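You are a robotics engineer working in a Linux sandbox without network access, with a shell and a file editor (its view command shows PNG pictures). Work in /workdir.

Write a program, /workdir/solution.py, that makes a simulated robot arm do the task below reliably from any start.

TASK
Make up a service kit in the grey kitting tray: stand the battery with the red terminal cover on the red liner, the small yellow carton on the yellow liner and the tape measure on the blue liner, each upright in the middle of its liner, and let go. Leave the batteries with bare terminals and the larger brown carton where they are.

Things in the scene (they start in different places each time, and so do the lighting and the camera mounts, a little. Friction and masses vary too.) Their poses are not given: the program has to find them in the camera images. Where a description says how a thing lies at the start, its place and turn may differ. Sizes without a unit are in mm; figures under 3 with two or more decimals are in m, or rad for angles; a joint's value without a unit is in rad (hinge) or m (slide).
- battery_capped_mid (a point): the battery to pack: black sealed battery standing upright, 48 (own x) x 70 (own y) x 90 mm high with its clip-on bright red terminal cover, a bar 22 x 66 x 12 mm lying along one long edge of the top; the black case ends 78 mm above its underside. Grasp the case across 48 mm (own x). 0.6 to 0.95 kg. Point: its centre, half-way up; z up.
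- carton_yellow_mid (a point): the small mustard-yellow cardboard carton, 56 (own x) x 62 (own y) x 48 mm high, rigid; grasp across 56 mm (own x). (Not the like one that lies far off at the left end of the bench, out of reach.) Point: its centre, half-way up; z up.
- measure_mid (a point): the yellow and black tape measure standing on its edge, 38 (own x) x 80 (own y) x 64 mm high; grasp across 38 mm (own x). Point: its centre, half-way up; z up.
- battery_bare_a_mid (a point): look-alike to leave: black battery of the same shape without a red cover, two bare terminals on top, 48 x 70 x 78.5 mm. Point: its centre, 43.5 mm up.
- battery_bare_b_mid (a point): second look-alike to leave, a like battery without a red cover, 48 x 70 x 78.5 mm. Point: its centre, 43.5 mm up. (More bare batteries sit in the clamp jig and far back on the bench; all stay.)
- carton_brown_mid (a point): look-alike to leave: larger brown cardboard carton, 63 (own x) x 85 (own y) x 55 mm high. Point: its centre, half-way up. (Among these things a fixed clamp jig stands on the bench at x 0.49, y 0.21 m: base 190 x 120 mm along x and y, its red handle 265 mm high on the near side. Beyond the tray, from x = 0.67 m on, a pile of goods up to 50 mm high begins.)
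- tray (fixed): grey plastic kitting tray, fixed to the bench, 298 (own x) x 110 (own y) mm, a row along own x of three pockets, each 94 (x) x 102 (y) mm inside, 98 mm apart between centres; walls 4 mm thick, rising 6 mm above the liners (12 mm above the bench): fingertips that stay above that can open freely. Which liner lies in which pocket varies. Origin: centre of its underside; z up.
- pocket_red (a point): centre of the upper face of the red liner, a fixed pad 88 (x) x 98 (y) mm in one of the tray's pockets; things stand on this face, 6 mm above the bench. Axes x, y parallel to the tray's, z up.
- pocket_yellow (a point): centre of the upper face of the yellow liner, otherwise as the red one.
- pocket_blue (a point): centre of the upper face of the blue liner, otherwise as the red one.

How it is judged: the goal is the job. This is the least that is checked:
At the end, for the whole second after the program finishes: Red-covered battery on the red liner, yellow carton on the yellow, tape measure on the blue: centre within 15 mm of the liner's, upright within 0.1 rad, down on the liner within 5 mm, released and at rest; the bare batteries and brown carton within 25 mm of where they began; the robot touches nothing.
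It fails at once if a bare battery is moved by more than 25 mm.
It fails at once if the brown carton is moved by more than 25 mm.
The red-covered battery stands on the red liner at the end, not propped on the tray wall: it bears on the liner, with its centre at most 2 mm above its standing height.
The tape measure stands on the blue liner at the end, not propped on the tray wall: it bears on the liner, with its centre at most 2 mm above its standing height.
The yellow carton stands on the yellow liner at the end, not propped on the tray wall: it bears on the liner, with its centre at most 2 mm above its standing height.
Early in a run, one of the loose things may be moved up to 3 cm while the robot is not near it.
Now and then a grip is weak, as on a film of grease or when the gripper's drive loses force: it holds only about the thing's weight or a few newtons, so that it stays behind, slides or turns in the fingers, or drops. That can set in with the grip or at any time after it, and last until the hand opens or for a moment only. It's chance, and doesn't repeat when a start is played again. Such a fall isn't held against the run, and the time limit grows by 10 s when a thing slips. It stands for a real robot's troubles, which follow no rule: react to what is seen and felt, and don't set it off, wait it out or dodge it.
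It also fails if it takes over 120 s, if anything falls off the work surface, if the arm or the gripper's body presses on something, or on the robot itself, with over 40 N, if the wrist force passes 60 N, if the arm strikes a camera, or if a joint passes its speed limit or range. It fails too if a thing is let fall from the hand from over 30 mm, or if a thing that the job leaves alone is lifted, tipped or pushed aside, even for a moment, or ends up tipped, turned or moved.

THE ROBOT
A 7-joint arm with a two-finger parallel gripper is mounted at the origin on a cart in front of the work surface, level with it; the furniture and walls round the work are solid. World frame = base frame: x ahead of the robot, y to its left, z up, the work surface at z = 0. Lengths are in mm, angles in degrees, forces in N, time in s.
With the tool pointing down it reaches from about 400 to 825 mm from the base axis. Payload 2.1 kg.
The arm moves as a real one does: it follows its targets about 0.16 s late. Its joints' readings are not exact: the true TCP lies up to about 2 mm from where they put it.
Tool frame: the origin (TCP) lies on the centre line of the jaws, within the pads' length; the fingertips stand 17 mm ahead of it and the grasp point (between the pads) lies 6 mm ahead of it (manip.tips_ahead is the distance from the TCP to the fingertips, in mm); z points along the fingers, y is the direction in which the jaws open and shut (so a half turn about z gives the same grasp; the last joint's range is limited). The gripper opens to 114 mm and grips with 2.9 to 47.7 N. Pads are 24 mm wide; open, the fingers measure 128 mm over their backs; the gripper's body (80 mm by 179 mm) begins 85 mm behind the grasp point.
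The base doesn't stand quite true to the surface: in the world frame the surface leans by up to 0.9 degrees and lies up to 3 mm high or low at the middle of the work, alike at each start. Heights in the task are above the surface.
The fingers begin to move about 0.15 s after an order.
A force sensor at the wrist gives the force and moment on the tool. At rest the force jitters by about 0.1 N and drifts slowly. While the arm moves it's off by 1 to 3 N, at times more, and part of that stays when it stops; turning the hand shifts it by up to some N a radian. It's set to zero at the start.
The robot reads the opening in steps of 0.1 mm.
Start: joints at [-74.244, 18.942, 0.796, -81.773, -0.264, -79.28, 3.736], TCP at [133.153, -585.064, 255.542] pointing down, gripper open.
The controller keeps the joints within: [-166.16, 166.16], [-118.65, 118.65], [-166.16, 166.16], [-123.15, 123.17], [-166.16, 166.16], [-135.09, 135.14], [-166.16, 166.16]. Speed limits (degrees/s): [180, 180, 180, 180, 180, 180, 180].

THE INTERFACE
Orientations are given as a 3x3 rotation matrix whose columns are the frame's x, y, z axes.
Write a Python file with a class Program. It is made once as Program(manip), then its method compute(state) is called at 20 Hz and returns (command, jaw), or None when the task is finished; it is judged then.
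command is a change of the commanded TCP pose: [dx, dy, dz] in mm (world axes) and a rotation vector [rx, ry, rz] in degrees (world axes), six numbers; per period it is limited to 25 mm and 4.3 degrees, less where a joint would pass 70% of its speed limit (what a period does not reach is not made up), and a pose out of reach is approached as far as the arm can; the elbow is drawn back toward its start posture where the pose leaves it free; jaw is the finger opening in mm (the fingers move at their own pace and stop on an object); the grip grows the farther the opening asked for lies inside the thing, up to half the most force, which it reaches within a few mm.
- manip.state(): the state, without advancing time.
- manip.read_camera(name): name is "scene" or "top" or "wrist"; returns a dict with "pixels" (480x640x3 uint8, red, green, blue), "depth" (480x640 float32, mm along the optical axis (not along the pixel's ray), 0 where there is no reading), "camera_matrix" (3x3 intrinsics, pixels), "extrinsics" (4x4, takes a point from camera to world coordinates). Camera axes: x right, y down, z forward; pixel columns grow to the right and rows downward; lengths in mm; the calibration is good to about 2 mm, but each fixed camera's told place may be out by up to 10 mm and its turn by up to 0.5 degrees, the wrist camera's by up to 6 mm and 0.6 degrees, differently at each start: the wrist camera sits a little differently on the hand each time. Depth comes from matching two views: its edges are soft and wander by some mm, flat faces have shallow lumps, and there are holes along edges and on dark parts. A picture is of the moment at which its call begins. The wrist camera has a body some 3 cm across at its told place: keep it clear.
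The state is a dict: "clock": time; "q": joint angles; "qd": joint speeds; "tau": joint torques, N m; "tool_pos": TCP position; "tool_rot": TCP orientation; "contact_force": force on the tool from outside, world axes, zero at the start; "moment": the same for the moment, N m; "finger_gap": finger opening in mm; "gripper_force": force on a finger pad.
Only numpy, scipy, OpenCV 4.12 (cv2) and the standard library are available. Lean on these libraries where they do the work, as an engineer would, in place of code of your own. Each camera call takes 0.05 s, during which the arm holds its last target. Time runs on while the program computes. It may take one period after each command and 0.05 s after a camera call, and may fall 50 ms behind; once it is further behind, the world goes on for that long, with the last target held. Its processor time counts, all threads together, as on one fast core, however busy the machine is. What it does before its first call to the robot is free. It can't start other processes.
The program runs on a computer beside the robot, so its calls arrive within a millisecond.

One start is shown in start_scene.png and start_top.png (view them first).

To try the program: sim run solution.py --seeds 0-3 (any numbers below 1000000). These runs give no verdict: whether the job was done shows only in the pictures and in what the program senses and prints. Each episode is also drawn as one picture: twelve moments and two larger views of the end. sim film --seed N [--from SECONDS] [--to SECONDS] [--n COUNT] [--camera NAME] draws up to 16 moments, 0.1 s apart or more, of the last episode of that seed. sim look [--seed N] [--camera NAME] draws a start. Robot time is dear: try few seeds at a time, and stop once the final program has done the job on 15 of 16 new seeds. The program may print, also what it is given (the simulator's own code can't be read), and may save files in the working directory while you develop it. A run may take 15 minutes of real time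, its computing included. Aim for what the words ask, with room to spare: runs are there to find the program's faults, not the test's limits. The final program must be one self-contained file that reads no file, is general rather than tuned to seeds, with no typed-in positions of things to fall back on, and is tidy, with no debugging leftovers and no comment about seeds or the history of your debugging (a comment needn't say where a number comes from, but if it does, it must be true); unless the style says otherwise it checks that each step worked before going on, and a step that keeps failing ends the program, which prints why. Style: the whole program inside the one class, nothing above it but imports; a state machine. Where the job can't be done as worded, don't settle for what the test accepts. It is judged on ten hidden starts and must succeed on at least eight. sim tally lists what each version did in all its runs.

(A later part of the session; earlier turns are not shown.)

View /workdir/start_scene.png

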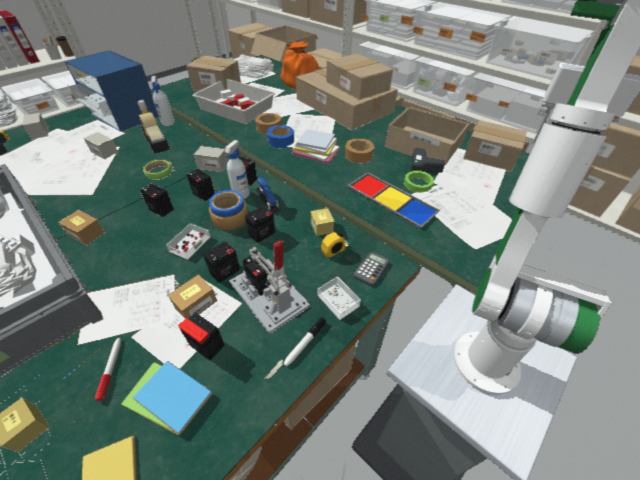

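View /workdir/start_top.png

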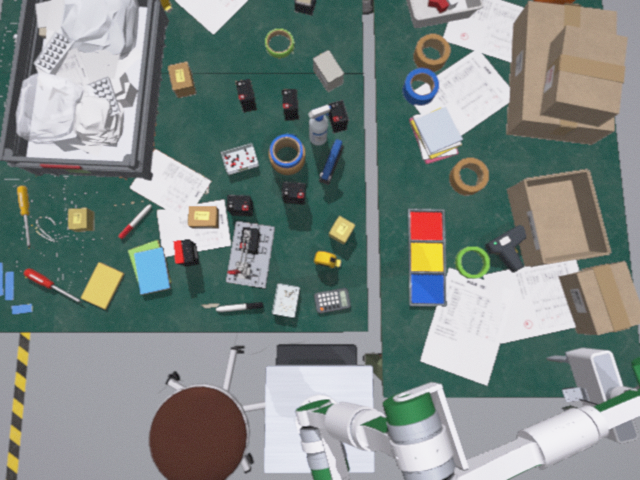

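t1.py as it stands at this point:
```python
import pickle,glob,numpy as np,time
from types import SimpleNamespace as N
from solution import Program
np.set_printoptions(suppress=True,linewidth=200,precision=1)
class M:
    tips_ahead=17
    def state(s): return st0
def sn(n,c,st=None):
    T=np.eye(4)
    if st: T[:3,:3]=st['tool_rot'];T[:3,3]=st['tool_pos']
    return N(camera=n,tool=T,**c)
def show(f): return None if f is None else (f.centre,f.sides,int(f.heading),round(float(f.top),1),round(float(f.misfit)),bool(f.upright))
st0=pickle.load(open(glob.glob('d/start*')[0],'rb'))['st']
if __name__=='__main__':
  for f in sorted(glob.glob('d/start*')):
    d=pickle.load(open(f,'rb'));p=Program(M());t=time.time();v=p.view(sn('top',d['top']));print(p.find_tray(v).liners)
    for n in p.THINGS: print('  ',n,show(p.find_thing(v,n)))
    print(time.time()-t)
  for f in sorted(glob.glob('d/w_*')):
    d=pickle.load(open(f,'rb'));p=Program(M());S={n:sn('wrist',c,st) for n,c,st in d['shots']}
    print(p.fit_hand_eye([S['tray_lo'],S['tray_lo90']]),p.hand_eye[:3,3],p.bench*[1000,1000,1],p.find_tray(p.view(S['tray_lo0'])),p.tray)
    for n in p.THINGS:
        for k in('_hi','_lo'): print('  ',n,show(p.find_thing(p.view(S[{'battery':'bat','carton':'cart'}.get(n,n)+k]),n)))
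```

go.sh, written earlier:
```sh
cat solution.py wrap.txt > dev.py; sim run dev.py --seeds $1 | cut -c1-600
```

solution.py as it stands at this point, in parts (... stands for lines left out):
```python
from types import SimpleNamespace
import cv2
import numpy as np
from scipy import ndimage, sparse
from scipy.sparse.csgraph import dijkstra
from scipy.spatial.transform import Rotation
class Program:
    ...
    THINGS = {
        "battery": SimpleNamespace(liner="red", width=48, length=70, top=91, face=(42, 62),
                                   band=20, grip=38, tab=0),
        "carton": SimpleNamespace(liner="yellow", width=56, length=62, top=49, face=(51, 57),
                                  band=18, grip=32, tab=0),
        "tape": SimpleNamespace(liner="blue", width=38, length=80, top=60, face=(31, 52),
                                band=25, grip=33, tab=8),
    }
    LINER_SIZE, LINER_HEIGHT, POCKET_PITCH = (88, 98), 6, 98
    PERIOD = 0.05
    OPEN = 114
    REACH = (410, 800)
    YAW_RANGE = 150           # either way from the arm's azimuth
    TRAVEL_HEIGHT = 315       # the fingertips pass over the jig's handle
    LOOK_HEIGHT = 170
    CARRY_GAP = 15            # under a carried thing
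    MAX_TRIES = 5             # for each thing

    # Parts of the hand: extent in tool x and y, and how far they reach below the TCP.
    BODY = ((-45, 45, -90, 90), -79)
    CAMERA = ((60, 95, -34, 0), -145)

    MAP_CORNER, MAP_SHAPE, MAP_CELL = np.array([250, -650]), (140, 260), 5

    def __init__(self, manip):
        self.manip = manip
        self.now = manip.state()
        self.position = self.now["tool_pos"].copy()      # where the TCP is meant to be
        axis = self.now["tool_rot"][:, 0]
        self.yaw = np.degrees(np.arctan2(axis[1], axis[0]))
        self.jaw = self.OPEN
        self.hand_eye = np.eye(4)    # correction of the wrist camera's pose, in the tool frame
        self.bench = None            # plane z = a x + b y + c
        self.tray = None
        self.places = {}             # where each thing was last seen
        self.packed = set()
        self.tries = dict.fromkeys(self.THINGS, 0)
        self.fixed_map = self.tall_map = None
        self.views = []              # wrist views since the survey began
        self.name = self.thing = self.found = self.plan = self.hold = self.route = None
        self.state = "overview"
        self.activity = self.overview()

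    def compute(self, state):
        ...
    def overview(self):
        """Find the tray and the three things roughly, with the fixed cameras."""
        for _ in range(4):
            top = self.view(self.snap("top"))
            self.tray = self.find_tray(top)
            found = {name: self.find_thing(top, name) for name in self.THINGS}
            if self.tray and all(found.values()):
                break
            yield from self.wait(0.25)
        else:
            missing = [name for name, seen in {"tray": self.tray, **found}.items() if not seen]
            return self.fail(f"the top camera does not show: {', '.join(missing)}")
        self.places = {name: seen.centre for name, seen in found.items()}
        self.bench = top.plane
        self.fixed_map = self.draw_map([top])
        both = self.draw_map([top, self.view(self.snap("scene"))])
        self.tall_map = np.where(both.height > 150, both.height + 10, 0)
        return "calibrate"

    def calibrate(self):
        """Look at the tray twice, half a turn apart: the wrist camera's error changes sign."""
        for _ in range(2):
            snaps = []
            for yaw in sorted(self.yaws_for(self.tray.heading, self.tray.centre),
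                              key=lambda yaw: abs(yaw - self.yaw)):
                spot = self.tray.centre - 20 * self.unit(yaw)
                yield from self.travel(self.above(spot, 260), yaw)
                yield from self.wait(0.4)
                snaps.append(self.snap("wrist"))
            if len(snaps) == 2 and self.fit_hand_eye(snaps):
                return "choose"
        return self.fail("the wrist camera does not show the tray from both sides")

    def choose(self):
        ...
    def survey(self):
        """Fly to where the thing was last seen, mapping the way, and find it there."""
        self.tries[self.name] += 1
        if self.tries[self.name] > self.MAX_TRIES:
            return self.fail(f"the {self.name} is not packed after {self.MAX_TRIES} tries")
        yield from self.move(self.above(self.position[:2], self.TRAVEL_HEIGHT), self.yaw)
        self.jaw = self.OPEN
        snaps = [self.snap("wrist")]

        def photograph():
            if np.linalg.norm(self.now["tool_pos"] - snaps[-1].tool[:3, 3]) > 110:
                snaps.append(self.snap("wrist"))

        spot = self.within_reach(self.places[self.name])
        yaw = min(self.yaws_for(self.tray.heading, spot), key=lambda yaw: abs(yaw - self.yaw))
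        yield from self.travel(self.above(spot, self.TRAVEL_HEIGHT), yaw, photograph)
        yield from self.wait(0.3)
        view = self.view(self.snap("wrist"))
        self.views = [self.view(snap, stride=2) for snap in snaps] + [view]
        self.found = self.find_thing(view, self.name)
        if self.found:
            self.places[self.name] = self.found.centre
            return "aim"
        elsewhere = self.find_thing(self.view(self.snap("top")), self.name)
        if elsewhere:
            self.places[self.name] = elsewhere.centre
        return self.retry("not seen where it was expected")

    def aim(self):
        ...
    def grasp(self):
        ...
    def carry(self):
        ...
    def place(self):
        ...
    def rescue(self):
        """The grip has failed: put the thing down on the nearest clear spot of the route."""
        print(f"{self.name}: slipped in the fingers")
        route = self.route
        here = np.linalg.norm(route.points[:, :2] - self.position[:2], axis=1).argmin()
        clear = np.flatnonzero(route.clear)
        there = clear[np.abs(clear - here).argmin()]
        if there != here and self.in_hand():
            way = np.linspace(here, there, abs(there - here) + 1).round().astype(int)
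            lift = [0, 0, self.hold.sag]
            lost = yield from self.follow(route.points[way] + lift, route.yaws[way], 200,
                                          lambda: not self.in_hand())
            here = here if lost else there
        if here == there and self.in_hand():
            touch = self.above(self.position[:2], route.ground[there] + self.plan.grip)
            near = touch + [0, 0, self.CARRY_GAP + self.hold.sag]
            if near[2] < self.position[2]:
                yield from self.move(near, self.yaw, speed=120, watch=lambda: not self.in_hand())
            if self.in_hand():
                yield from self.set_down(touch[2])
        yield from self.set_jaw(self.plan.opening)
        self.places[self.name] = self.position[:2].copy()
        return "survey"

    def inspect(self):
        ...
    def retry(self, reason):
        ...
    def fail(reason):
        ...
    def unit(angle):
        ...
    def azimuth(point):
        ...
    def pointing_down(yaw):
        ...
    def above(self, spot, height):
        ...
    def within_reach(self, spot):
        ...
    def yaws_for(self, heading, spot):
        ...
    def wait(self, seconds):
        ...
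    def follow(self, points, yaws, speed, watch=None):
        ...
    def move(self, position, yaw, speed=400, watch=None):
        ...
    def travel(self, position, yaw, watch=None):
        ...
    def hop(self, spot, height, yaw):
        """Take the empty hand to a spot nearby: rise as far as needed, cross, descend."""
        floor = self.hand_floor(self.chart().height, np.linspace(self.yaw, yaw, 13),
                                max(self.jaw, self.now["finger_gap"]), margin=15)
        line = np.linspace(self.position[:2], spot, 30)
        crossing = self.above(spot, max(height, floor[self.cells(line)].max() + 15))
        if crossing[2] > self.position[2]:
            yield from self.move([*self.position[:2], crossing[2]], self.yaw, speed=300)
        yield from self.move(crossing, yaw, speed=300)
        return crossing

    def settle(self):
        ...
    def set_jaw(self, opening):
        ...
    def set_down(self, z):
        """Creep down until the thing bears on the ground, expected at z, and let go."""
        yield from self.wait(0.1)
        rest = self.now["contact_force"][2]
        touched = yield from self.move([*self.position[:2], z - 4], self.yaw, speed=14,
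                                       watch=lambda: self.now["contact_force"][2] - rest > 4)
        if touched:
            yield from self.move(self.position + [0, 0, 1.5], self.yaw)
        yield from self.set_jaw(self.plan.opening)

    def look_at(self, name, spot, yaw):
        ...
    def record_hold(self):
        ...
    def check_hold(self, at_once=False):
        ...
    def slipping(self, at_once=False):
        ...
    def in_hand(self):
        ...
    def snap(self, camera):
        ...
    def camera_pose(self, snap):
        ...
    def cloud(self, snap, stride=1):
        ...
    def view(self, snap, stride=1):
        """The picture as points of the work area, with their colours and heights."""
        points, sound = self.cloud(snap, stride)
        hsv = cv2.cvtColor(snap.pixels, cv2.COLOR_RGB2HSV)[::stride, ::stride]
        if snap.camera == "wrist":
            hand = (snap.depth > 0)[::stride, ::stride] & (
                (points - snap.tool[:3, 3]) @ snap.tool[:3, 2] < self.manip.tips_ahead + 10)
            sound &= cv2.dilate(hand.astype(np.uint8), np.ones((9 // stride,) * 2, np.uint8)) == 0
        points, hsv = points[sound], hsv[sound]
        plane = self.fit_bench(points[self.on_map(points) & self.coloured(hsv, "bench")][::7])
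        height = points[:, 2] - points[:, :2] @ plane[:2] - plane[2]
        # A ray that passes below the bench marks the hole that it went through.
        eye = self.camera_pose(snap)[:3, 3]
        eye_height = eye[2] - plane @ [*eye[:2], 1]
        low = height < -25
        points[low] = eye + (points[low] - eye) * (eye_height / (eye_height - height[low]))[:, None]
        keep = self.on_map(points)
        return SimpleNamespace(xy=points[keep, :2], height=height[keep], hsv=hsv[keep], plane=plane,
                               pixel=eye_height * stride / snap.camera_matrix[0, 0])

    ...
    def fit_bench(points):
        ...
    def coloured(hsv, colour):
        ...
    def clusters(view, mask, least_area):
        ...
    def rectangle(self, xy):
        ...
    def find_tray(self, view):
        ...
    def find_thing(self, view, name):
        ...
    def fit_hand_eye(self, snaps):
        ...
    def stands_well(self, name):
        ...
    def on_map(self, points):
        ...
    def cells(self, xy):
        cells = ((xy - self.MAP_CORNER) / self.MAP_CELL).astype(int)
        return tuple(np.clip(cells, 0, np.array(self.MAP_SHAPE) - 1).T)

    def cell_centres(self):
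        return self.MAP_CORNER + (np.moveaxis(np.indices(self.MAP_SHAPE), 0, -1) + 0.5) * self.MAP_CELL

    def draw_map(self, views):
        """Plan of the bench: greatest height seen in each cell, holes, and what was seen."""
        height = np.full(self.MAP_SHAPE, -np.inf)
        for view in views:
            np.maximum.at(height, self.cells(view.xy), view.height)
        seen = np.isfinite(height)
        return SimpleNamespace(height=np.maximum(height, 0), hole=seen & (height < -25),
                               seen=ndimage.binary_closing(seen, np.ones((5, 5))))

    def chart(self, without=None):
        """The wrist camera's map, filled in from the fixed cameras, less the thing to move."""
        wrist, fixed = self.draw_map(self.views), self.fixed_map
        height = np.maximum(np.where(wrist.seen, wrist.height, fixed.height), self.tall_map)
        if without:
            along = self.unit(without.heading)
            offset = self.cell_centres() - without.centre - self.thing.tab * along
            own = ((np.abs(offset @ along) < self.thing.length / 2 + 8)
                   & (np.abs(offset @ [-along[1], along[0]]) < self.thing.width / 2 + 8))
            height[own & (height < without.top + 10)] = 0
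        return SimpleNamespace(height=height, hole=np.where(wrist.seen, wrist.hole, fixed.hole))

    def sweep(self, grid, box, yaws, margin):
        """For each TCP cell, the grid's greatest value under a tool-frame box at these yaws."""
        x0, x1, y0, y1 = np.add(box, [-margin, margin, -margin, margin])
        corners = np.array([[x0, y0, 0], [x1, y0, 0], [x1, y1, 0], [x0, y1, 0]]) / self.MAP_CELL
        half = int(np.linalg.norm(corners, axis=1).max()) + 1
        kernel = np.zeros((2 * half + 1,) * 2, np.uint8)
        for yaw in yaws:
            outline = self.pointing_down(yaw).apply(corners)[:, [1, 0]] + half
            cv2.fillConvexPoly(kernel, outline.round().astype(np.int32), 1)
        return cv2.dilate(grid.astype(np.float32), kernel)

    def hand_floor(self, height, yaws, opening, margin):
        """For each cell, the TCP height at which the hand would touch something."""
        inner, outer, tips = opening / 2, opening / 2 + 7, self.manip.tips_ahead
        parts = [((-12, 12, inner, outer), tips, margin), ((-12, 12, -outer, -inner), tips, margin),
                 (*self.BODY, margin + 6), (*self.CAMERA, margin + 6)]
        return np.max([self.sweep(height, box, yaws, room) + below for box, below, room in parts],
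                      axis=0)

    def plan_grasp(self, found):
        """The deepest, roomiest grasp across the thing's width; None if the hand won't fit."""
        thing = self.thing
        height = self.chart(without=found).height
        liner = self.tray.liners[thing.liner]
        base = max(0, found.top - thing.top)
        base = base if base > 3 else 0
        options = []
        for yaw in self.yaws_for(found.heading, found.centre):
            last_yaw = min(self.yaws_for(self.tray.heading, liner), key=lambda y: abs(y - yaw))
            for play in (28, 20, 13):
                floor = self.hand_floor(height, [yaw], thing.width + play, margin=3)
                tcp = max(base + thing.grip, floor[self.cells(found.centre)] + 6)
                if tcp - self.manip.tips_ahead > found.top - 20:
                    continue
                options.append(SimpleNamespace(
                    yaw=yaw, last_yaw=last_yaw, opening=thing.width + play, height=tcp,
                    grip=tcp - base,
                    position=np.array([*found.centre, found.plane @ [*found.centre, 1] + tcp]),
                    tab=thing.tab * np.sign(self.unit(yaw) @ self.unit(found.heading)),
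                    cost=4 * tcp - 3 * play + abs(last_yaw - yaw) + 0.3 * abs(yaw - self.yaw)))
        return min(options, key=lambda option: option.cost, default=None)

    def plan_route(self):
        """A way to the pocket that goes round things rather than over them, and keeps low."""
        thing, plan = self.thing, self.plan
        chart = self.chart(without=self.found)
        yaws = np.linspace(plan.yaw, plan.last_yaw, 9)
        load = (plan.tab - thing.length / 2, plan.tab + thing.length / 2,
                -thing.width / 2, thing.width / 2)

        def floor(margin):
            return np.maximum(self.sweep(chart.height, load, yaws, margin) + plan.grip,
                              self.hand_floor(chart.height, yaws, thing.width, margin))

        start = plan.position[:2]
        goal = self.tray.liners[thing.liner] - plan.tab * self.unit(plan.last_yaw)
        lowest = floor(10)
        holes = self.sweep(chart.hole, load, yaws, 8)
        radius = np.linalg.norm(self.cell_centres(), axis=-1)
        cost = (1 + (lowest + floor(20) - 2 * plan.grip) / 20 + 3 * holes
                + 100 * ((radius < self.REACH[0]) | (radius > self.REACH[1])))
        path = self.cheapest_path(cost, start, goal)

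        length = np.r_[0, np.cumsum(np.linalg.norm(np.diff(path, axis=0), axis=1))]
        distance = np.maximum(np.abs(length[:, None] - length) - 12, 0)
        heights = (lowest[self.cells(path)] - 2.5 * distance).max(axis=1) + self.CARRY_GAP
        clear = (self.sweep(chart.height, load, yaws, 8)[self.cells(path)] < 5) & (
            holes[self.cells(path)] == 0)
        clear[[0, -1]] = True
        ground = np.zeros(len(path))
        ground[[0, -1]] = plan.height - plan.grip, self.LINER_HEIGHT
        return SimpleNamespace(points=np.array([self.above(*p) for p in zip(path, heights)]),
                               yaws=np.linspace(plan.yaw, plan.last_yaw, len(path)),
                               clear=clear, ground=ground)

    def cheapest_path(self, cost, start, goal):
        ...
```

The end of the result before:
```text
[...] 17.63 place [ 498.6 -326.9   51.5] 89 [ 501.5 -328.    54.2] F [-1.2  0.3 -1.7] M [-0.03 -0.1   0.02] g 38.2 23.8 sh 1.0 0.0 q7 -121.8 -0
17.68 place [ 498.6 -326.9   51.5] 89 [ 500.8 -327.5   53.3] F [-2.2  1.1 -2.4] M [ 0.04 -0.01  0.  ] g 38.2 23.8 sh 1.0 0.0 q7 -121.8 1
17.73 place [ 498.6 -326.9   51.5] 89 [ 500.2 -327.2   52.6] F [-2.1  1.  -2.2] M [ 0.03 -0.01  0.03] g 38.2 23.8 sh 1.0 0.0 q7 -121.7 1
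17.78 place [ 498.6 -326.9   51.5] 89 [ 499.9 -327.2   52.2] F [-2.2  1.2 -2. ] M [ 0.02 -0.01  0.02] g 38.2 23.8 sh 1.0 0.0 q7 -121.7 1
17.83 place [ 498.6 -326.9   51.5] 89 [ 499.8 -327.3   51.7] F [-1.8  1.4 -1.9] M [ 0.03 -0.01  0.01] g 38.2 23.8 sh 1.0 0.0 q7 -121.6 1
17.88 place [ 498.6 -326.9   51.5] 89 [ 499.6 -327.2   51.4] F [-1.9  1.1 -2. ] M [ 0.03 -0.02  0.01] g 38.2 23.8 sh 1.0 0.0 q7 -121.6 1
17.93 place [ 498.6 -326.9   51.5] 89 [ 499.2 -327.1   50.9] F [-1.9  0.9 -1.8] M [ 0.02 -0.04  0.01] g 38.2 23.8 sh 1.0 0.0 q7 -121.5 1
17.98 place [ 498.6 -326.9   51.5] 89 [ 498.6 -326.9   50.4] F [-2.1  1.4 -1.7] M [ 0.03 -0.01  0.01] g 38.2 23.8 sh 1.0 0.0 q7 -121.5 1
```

```bash
cd /workdir; cat solution.py > probe.py; cat >> probe.py <<'E'

_P=Program
class Program(_P):
    def choose(s):
        s.jaw=0
        for xy in [(645,-270),(672,-270),(700,-270),(700,-215),(750,-250),(690,-350),(600,-160),(720,-100)]:
            yield from s.move(s.above(s.position[:2],90),90)
            yield from s.move(s.above(xy,90),90)
            yield from s.move(s.above(xy,62),90)
            yield from s.settle()
            f=s.now['contact_force'][2]
            hit=yield from s.move(s.above(xy,-5+17-10),90,speed=20,watch=lambda:s.now['contact_force'][2]-f>4)
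            print(xy,hit,'tip height',round(s.now['tool_pos'][2]-17-s.above(xy,0)[2],1))
            yield np.array([0,0,4.,0,0,0]); s.position[2]+=4
        yield from s.move(s.above(s.position[:2],90),90)
        return 'done'
E
sed -i 's/s.above(xy,62)/s.above(xy,75)/' probe.py; sim run probe.py --seeds 2
```

```text
seed 2: ran (39.57 s, 0.17 s of it while the program computed)
  peaks (forces smoothed over 0.04 s; joint_speed as a share of its limit): {'wrist_N': 10.07, 'joint_speed': 0.45}
  printed:
    (645, -270) True tip height 1.2
    (672, -270) True tip height 51.6
    (700, -270) True tip height 51.7
    (700, -215) True tip height 1.2
    (750, -250) True tip height 1.1
    (690, -350) True tip height 51.6
    (600, -160) True tip height 1.0
    (720, -100) True tip height 1.3
seed 2 drawn, picture: /workdir/pics/film_14_2.png
1 run
```

```bash
cd /workdir; cat solution.py > probe.py; cat >> probe.py <<'E'

_P=Program
class Program(_P):
    def choose(s):
        s.jaw=0
        yield from s.travel(s.above((560,160),315),90)
        yield from s.wait(.4)
        m=s.draw_map([s.view(s.snap('wrist'))]).height
        for xy in [(575,160),(500,150),(440,150),(490,128),(540,172),(600,215),(575,262),(500,275),(450,280),(500,295),(780,240),(790,-20),(365,-35)]:
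            yield from s.move(s.above(s.position[:2],300),90)
            yield from s.move(s.above(xy,300),90)
            z0=170 if 390<xy[0]<610 else 100
            yield from s.move(s.above(xy,z0),90)
            yield from s.settle()
            f=s.now['contact_force'][2]
            hit=yield from s.move(s.above(xy,12),90,speed=40,watch=lambda:s.now['contact_force'][2]-f>4)
            print(xy,hit,'tip height',round(s.now['tool_pos'][2]-17-s.above(xy,0)[2],1),'seen',s.sweep(m,(-12,12,-7,7),[90],0)[s.cells(np.array(xy))].round())
            yield np.array([0,0,10.,0,0,0]); s.position[2]+=10
        yield from s.move(s.above(s.position[:2],200),90)
        return 'done'
E
sim run probe.py --seeds 2
```

```text
seed 2: ran (88.23 s, 0.17 s of it while the program computed)
  peaks (forces smoothed over 0.04 s; joint_speed as a share of its limit): {'wrist_N': 27.75, 'joint_speed': 0.53}
  printed:
    (575, 160) True tip height 17.1 seen 17.0
    (500, 150) True tip height 24.0 seen 27.0
    (440, 150) True tip height 17.2 seen 17.0
    (490, 128) True tip height 2.0 seen 3.0
    (540, 172) True tip height 95.0 seen 99.0
    (600, 215) True tip height 37.7 seen 3.0
    (575, 262) True tip height 17.4 seen 17.0
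    (500, 275) True tip height 17.5 seen 16.0
    (450, 280) True tip height 32.3 seen 16.0
    (500, 295) True tip height 2.3 seen 2.0
    (780, 240) True tip height 3.6 seen 20.0
    (790, -20) True tip height 79.3 seen 13.0
    (365, -35) True tip height 17.7 seen 18.0
seed 2 drawn, picture: /workdir/pics/film_15_2.png
1 run
```

```bash
cd /workdir; cat > t2.py <<'E'
import pickle,glob,numpy as np,cv2,sys
from t1 import *
p=Program(M())
ims=[]
for f in sorted(glob.glob(sys.argv[1]+'/route*')):
    n,r,ch,pl=pickle.load(open(f,'rb'))
    if len(sys.argv)>2:
      for xy in[(600,215),(450,280)]: print(xy,[p.sweep(ch.height,(-12,12,-7,7),[90],m)[p.cells(np.array(xy))].round() for m in(0,5,10,15)])
    im=cv2.applyColorMap(np.clip(ch.height*255/150,0,255).astype('u1'),cv2.COLORMAP_TURBO)
    im=cv2.resize(im,None,fx=4,fy=4,interpolation=0)
    for q,c in zip(r.points,r.clear):
        a=(q[:2]-p.MAP_CORNER)/5*4;cv2.circle(im,(int(a[1]),int(a[0])),2,(255,255,255) if c else (0,0,255),-1)
        cv2.circle(im,(int(a[1]),int(380+q[2])),1,(255,0,255),-1)
    ims.append(im[::-1,::-1])
cv2.imwrite('a.png',np.vstack(ims))
E
python3 t2.py d/r140228848 1; sim film --seed 2 --from 0 --to 7.5 --n 16 --camera top
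```

View /workdir/a.png

View /workdir/pics/part_2_2.png

```text
(600, 215) [np.float32(3.0), np.float32(3.0), np.float32(16.0), np.float32(22.0)]
(450, 280) [np.float32(18.0), np.float32(18.0), np.float32(19.0), np.float32(27.0)]
(600, 215) [np.float32(3.0), np.float32(3.0), np.float32(14.0), np.float32(83.0)]
(450, 280) [np.float32(17.0), np.float32(19.0), np.float32(19.0), np.float32(27.0)]
(600, 215) [np.float32(2.0), np.float32(3.0), np.float32(15.0), np.float32(80.0)]
(450, 280) [np.float32(17.0), np.float32(18.0), np.float32(19.0), np.float32(27.0)]
picture: /workdir/pics/part_2_2.png
```

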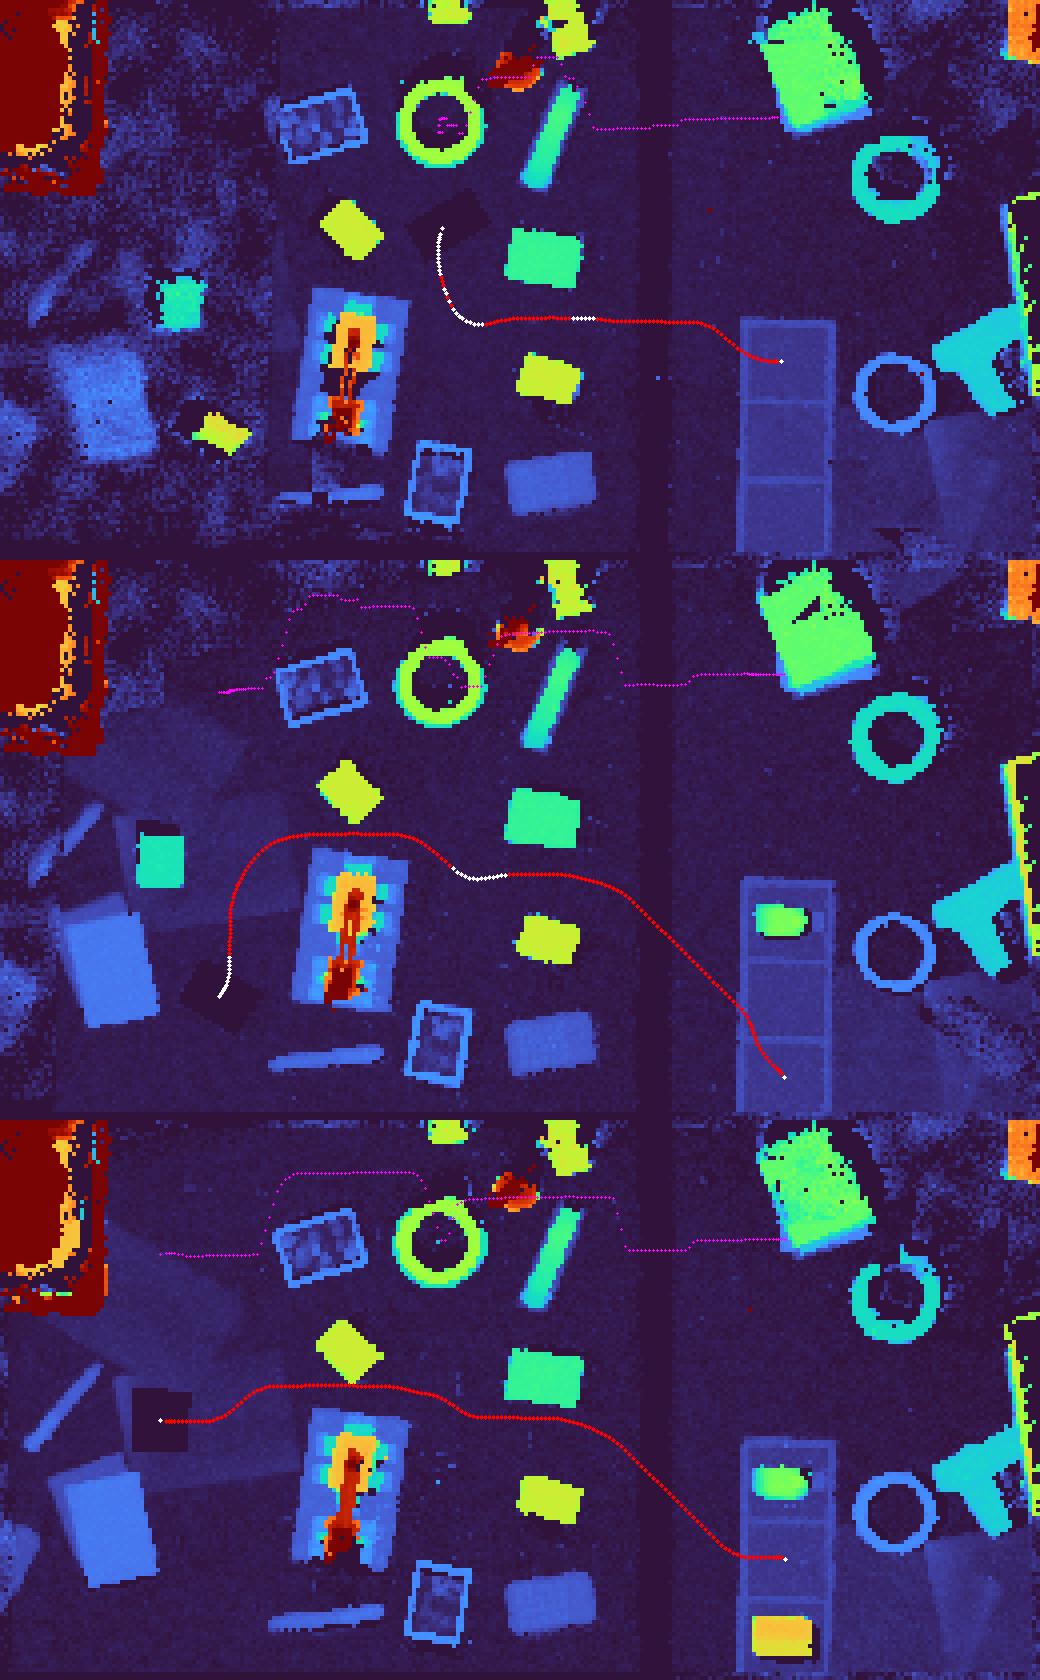

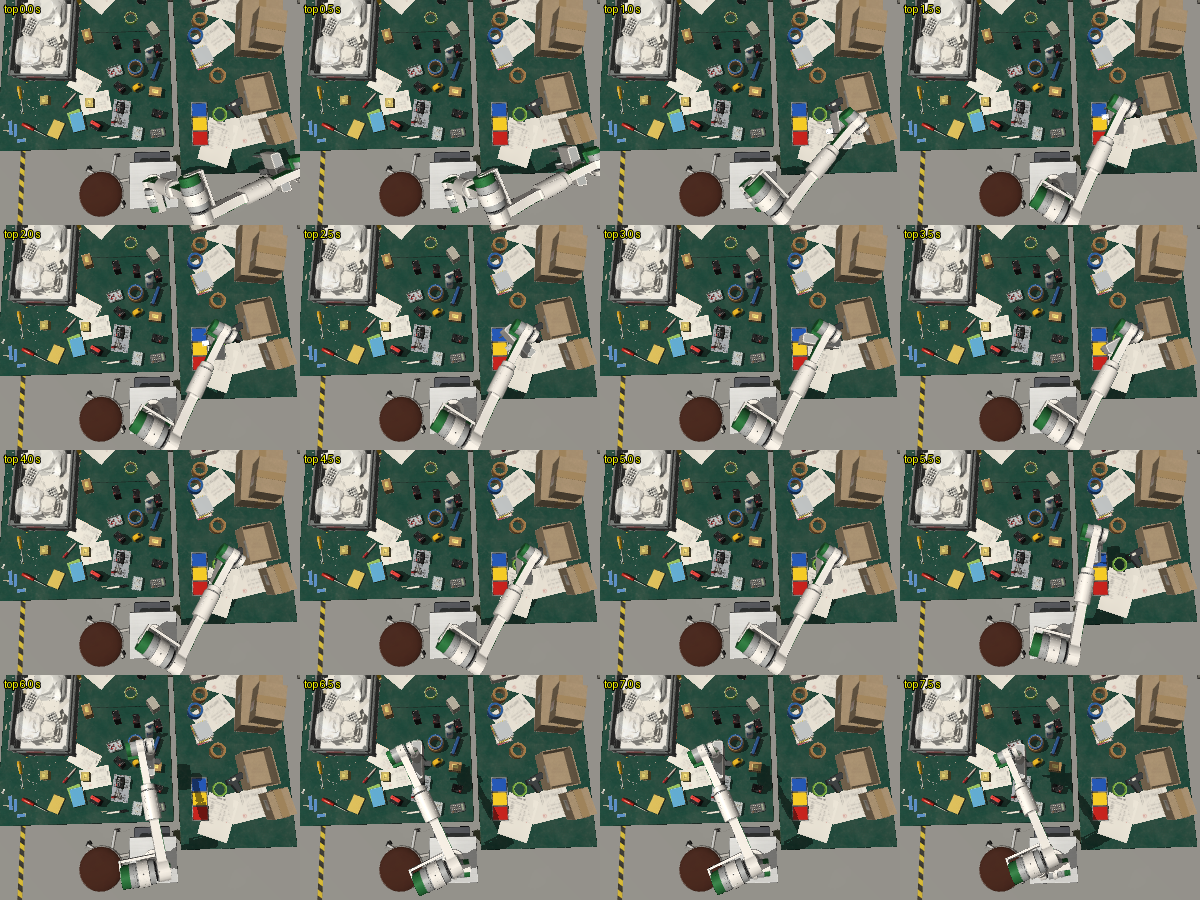

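```bash
cd /workdir; python3 - <<'E'
s=open('solution.py').read()
def rep(a,b):
    global s
    assert s.count(a)==1,(s.count(a),a)
    s=s.replace(a,b)
rep('''(140, 260), 5
''','''(140, 260), 5
    # The pile of goods beyond the tray is solid even where the cameras show bare bench,
    # so it is always drawn into the map: beyond this x, right of this y, this high.
    PILE = SimpleNamespace(x=660, y=-170, height=55)
''')
rep('self.fixed_map = self.tall_map = None','''self.old_map = None          # heights as known before the survey began
        self.fixtures = None         # heights of what is tall or fixed''')
rep('''        self.fixed_map = self.draw_map([top])
        both = self.draw_map([top, self.view(self.snap("scene"))])
        self.tall_map = np.where(both.height > 150, both.height + 10, 0)
''','''        self.old_map, _ = self.draw_map([top])
        both, _ = self.draw_map([top, self.view(self.snap("scene"))])
        x, y = np.moveaxis(self.cell_centres(), -1, 0)
        pile = self.PILE.height * ((x > self.PILE.x) & (y < self.PILE.y))
        self.fixtures = np.where(both > 150, both + 10, pile)
''')
rep('''            for yaw in sorted(self.yaws_for(self.tray.heading, self.tray.centre),
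                              key=lambda yaw: abs(yaw - self.yaw)):
''','''            side = self.azimuth(self.tray.centre) + 90
            across = np.clip(self.tray.heading % 180, side - 40, side + 40)
            for yaw in (across - 180, across):
''')
rep('if len(snaps) == 2 and self.fit_hand_eye(snaps):','if self.fit_hand_eye(snaps):')
rep('''        self.views = [self.view(snap, stride=2) for snap in snaps] + [view]
''','''        self.old_map = self.chart()
        self.views = [self.view(snap, stride=2) for snap in snaps] + [view]
''')
rep('''        if self.found:
            self.places[self.name] = self.found.centre
            return "aim"
''','''        if self.found and self.found.upright:
            self.places[self.name] = self.found.centre
            return "aim"
''')
rep('self.retry("not seen where it was expected")','self.retry("not seen standing upright where it was expected")')
rep('''        self.places[self.name] = self.position[:2].copy()
        return "survey"
''','''        self.places[self.name] = self.position[:2].copy()
        return "inspect" if here == len(route.points) - 1 else "survey"
''')
rep('''        floor = self.hand_floor(self.chart().height, np.linspace(self.yaw, yaw, 13),
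                                max(self.jaw, self.now["finger_gap"]), margin=15)
''','''        floor = self.hand_floor(self.chart(), np.linspace(self.yaw, yaw, 13), (0, self.OPEN), 15)
''')
rep('''        yield from self.move(crossing, yaw, speed=300)
        return crossing
''','''        yield from self.move(crossing, yaw, speed=300)
''')
rep('z - 4], self.yaw','z - 7], self.yaw')
rep('''        # A ray that passes below the bench marks the hole that it went through.
''','')
rep('''        low = height < -25
        points[low] = eye + (points[low] - eye) * (eye_height / (eye_height - height[low]))[:, None]
        keep = self.on_map(points)
''','''        keep = self.on_map(points) & (height > -25)
''')
a=s.index('    def draw_map');b=s.index('    def sweep')
s=s[:a]+'''    def draw_map(self, views):
        """Plan of the bench: the greatest height in each cell, and which cells were seen."""
        height = np.full(self.MAP_SHAPE, -np.inf)
        for view in views:
            np.maximum.at(height, self.cells(view.xy), view.height)
        seen = ndimage.binary_closing(np.isfinite(height), np.ones((5, 5)))
        height = np.maximum(height, 0)
        return np.minimum(height, ndimage.rank_filter(height, -2, size=3)), seen   # no lone specks

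    def chart(self, without=None):
        """Heights from the latest wrist views, else from older ones, less the thing to move."""
        height, seen = self.draw_map(self.views)
        height = np.where(seen, height, np.maximum(height, self.old_map))
        if without:
            along = self.unit(without.heading)
            offset = self.cell_centres() - without.centre - self.thing.tab * along
            own = ((np.abs(offset @ along) < self.thing.length / 2 + 8)
                   & (np.abs(offset @ [-along[1], along[0]]) < self.thing.width / 2 + 8))
            height[own & (height < without.top + 10)] = 0
        return np.maximum(height, self.fixtures)

'''+s[b:]
rep('''    def hand_floor(self, height, yaws, opening, margin):
        """For each cell, the TCP height at which the hand would touch something."""
        inner, outer, tips = opening / 2, opening / 2 + 7, self.manip.tips_ahead
''','''    def hand_floor(self, height, yaws, openings, margin):
        """For each cell, the TCP height at which the hand would touch something."""
        inner, outer, tips = min(openings) / 2, max(openings) / 2 + 7, self.manip.tips_ahead
''')
rep('self.chart(without=found).height','self.chart(without=found)')
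rep('[yaw], thing.width + play, margin=3','[yaw], [thing.width + play], margin=3')
s=s.replace('chart.height','chart')
rep('yaws, thing.width, margin','yaws, [thing.width], margin')
rep('''        lowest = floor(10)
        holes = self.sweep(chart.hole, load, yaws, 8)
''','''        lowest = floor(13)
''')
rep('floor(20) - 2 * plan.grip) / 20 + 3 * holes','floor(23) - 2 * plan.grip) / 20')
rep('''        heights = (lowest[self.cells(path)] - 2.5 * distance).max(axis=1) + self.CARRY_GAP
        clear = (self.sweep(chart, load, yaws, 8)[self.cells(path)] < 5) & (
            holes[self.cells(path)] == 0)
''','''        heights = ndimage.grey_closing(lowest[self.cells(path)], size=9, mode="nearest")
        heights = (heights - 2.5 * distance).max(axis=1) + self.CARRY_GAP
        room = np.maximum(self.sweep(chart, load, yaws, 8) + plan.grip,
                          self.hand_floor(chart, yaws, [thing.width, plan.opening], 5))
        clear = room[self.cells(path)] < plan.grip + 8
''')
open('solution.py','w').write(s)
E
sed -i 's/ch.height/ch/g' t2.py; rm -r d/r1*; sh go.sh 10-13
```

```text
seed 10: ran (70.67 s, 1.42 s of it while the program computed)
  peaks (forces smoothed over 0.04 s; joint_speed as a share of its limit): {'wrist_N': 10.56, 'joint_speed': 0.44}
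  printed:
    d/r143413367
       plan yaw 87->101 open 66 h 33 [469. -17.] [29.8 52. ] top 60.6 maxz 74
       SLIP t=12.4 [469. -17.  45.] shift 9.6 sag 6.5 gap 38.4/38.2 force 15.3/23.8
    tape: slipped in the fingers
       down dz 9.2 peak 10.6 gap 38.2 shift 9.6
       plan yaw 88->101 open 66 h 33 [472. -17.] [30.2 52.1] top 60.6 maxz 74
       down dz -2.2 peak 10.5 gap 38.2 shift 1.0
    tape: packed, 0.6 mm from the middle of its liner, top +0.3 mm from its standing height
       plan yaw 67->101 open 84 h 32 [547.  56.] [50.8 55.5] top 49.2 maxz 59
       down dz -1.6 peak 8.0 gap 55.6 shift 1.0
    carton: packed, 1.4 mm from the middle of its liner, top -0.1 mm from its standing height
       plan yaw 7->-79 open 76 h 38 [517. 355.] [41.6 61.5] top 91.8 maxz 145
       down dz -3.6 peak 10.2 gap 47.9 shift 1.0
    battery: packed, 2.0 mm from the middle of its liner, top +0.4 mm from its standing height
    carton: packed, 2.0 mm from the middle of its liner, top -0.3 mm from its standing height
    tape: packed, 1.2 mm from the middle of its liner, top +0.2 mm from its standing height
    calibrate@0.0 survey@4.7 aim@6.8 grasp@8.1 carry@12.0 rescue@12.4 survey@14.5 aim@16.1 grasp@17.4 carry@20.3 place@23.1 inspect@26.3 survey@28.1 aim@30.7 grasp@32.1 carry@36.4 place@40.1 inspect@43.4 survey@45.2 aim@48.8 grasp@50.8 carry@55.5 place@62.0 inspect@65.0 done@69.3
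    [3.7 2.9 0. ] [  9.8 -13.8 -10.6]
seed 11: ran (62.83 s, 1.23 s of it while the program computed)
  peaks (forces smoothed over 0.04 s; joint_speed as a share of its limit): {'wrist_N': 12.8, 'joint_speed': 0.45}
  printed:
    d/r143412682
       plan yaw 139->79 open 84 h 32 [478. -35.] [48.9 57. ] top 49.0 maxz 61
       down dz -3.5 peak 14.5 gap 55.6 shift 1.0
    carton: packed, 0.8 mm from the middle of its liner, top -0.3 mm from its standing height
       plan yaw 39->79 open 76 h 38 [665. 266.] [41.4 60.7] top 91.5 maxz 146
       down dz -1.9 peak 8.5 gap 47.9 shift 1.0
    battery: packed, 0.7 mm from the middle of its liner, top +0.0 mm from its standing height
       plan yaw 62->79 open 66 h 33 [552. 370.] [31.  51.6] top 60.3 maxz 141
       down dz -2.8 peak 7.3 gap 38.6 shift 1.0
    tape: packed, 0.6 mm from the middle of its liner, top -0.1 mm from its standing height
    battery: packed, 0.4 mm from the middle of its liner, top +0.0 mm from its standing height
    carton: packed, 0.8 mm from the middle of its liner, top -0.4 mm from its standing height
    calibrate@0.0 survey@4.6 aim@6.7 grasp@8.2 carry@12.4 place@15.4 inspect@18.1 survey@19.9 aim@23.4 grasp@24.8 carry@28.1 place@33.7 inspect@37.6 survey@39.3 aim@42.9 grasp@44.3 carry@47.9 place@54.4 inspect@57.2 done@61.5
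    [ 4.5 -3.   0. ] [  9.6 -14.2  -8.1]
seed 12: ran (66.08 s, 1.38 s of it while the program computed)
  peaks (forces smoothed over 0.04 s; joint_speed as a share of its limit): {'wrist_N': 9.4, 'joint_speed': 0.45}
  printed:
    d/r143413219
       plan yaw 76->82 open 84 h 32 [627. -19.] [49.6 56.3] top 49.1 maxz 67
       SLIP t=11.9 [627. -19.  36.] shift 0.0 sag 0.0 gap 55.6/55.6 force 4.5/23.8
    carton: slipped in the fingers
       down dz -6.6 peak 0.5 gap 55.6 shift 0.0
       plan yaw 75->82 open 84 h 32 [629. -19.] [49.9 55.9] top 49.1 maxz 67
       down dz -2.7 peak 6.9 gap 55.6 shift 1.0
    carton: packed, 1.3 mm from the middle of its liner, top -0.3 mm from its standing height
       plan yaw -15->-98 open 76 h 38 [676. 191.] [40.  61.7] top 91.5 maxz 71
       down dz -2.2 peak 11.9 gap 47.9 shift 1.0
    battery: packed, 1.7 mm from the middle of its liner, top +0.2 mm from its standing height
       plan yaw -96->-98 open 66 h 33 [541. 370.] [30.8 51.7] top 60.4 maxz 66
       down dz -3.6 peak 9.3 gap 38.4 shift 1.0
    tape: packed, 0.4 mm from the middle of its liner, top -0.0 mm from its standing height
    battery: packed, 1.6 mm from the middle of its liner, top +0.1 mm from its standing height
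    carton: packed, 1.5 mm from the middle of its liner, top -0.3 mm from its standing height
    calibrate@0.0 survey@4.9 aim@6.7 grasp@8.0 carry@11.8 rescue@11.9 survey@13.8 aim@15.3 grasp@16.6 carry@20.1 place@22.4 inspect@25.4 survey@27.2 aim@29.9 grasp@32.0 carry@35.6 place@39.8 inspect@42.4 survey@44.2 aim@47.1 grasp@48.4 carry@52.6 place@57.8 inspect@60.5 done@64.7
    [-1.8 -0.4  0. ] [ 10.1 -13.8  -2.9]
seed 13: ran (67.7 s, 1.15 s of it while the program computed)
  peaks (forces smoothed over 0.04 s; joint_speed as a share of its limit): {'wrist_N': 11.11, 'joint_speed': 0.45}
  printed:
    d/r143413184
       plan yaw 133->84 open 84 h 32 [639.  42.] [49.2 58.1] top 49.4 maxz 85
       down dz -5.5 peak 12.4 gap 55.4 shift 1.0
    carton: packed, 1.0 mm from the middle of its liner, top +0.0 mm from its standing height
       plan yaw 124->84 open 76 h 38 [668. 146.] [40.7 63.3] top 92.0 maxz 83
       down dz -5.0 peak 18.6 gap 48.1 shift 0.9
    battery: packed, 0.3 mm from the middle of its liner, top +0.6 mm from its standing height
       plan yaw 64->84 open 66 h 33 [424. 355.] [31.2 52.7] top 60.7 maxz 120
       down dz -3.8 peak 9.9 gap 38.4 shift 1.0
    tape: packed, 1.0 mm from the middle of its liner, top +0.4 mm from its standing height
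    battery: packed, 0.6 mm from the middle of its liner, top +0.6 mm from its standing height
    carton: packed, 0.8 mm from the middle of its liner, top -0.0 mm from its standing height
    calibrate@0.0 survey@4.7 aim@7.1 grasp@8.5 carry@12.8 place@17.8 inspect@20.8 survey@22.6 aim@25.6 grasp@26.9 carry@31.4 place@36.6 inspect@39.4 survey@41.2 aim@44.9 grasp@46.2 carry@50.6 place@59.3 inspect@62.1 done@66.3
    [ 0.1 -4.4  0. ] [  9.6 -13.9  -6.2]
seed 10 drawn, picture: /workdir/pics/film_19_10.png
seed 11 drawn, picture: /workdir/pics/film_19_11.png
seed 12 drawn, picture: /workdir/pics/film_19_12.png
seed 13 drawn, picture: /workdir/pics/film_19_13.png
4 run
```

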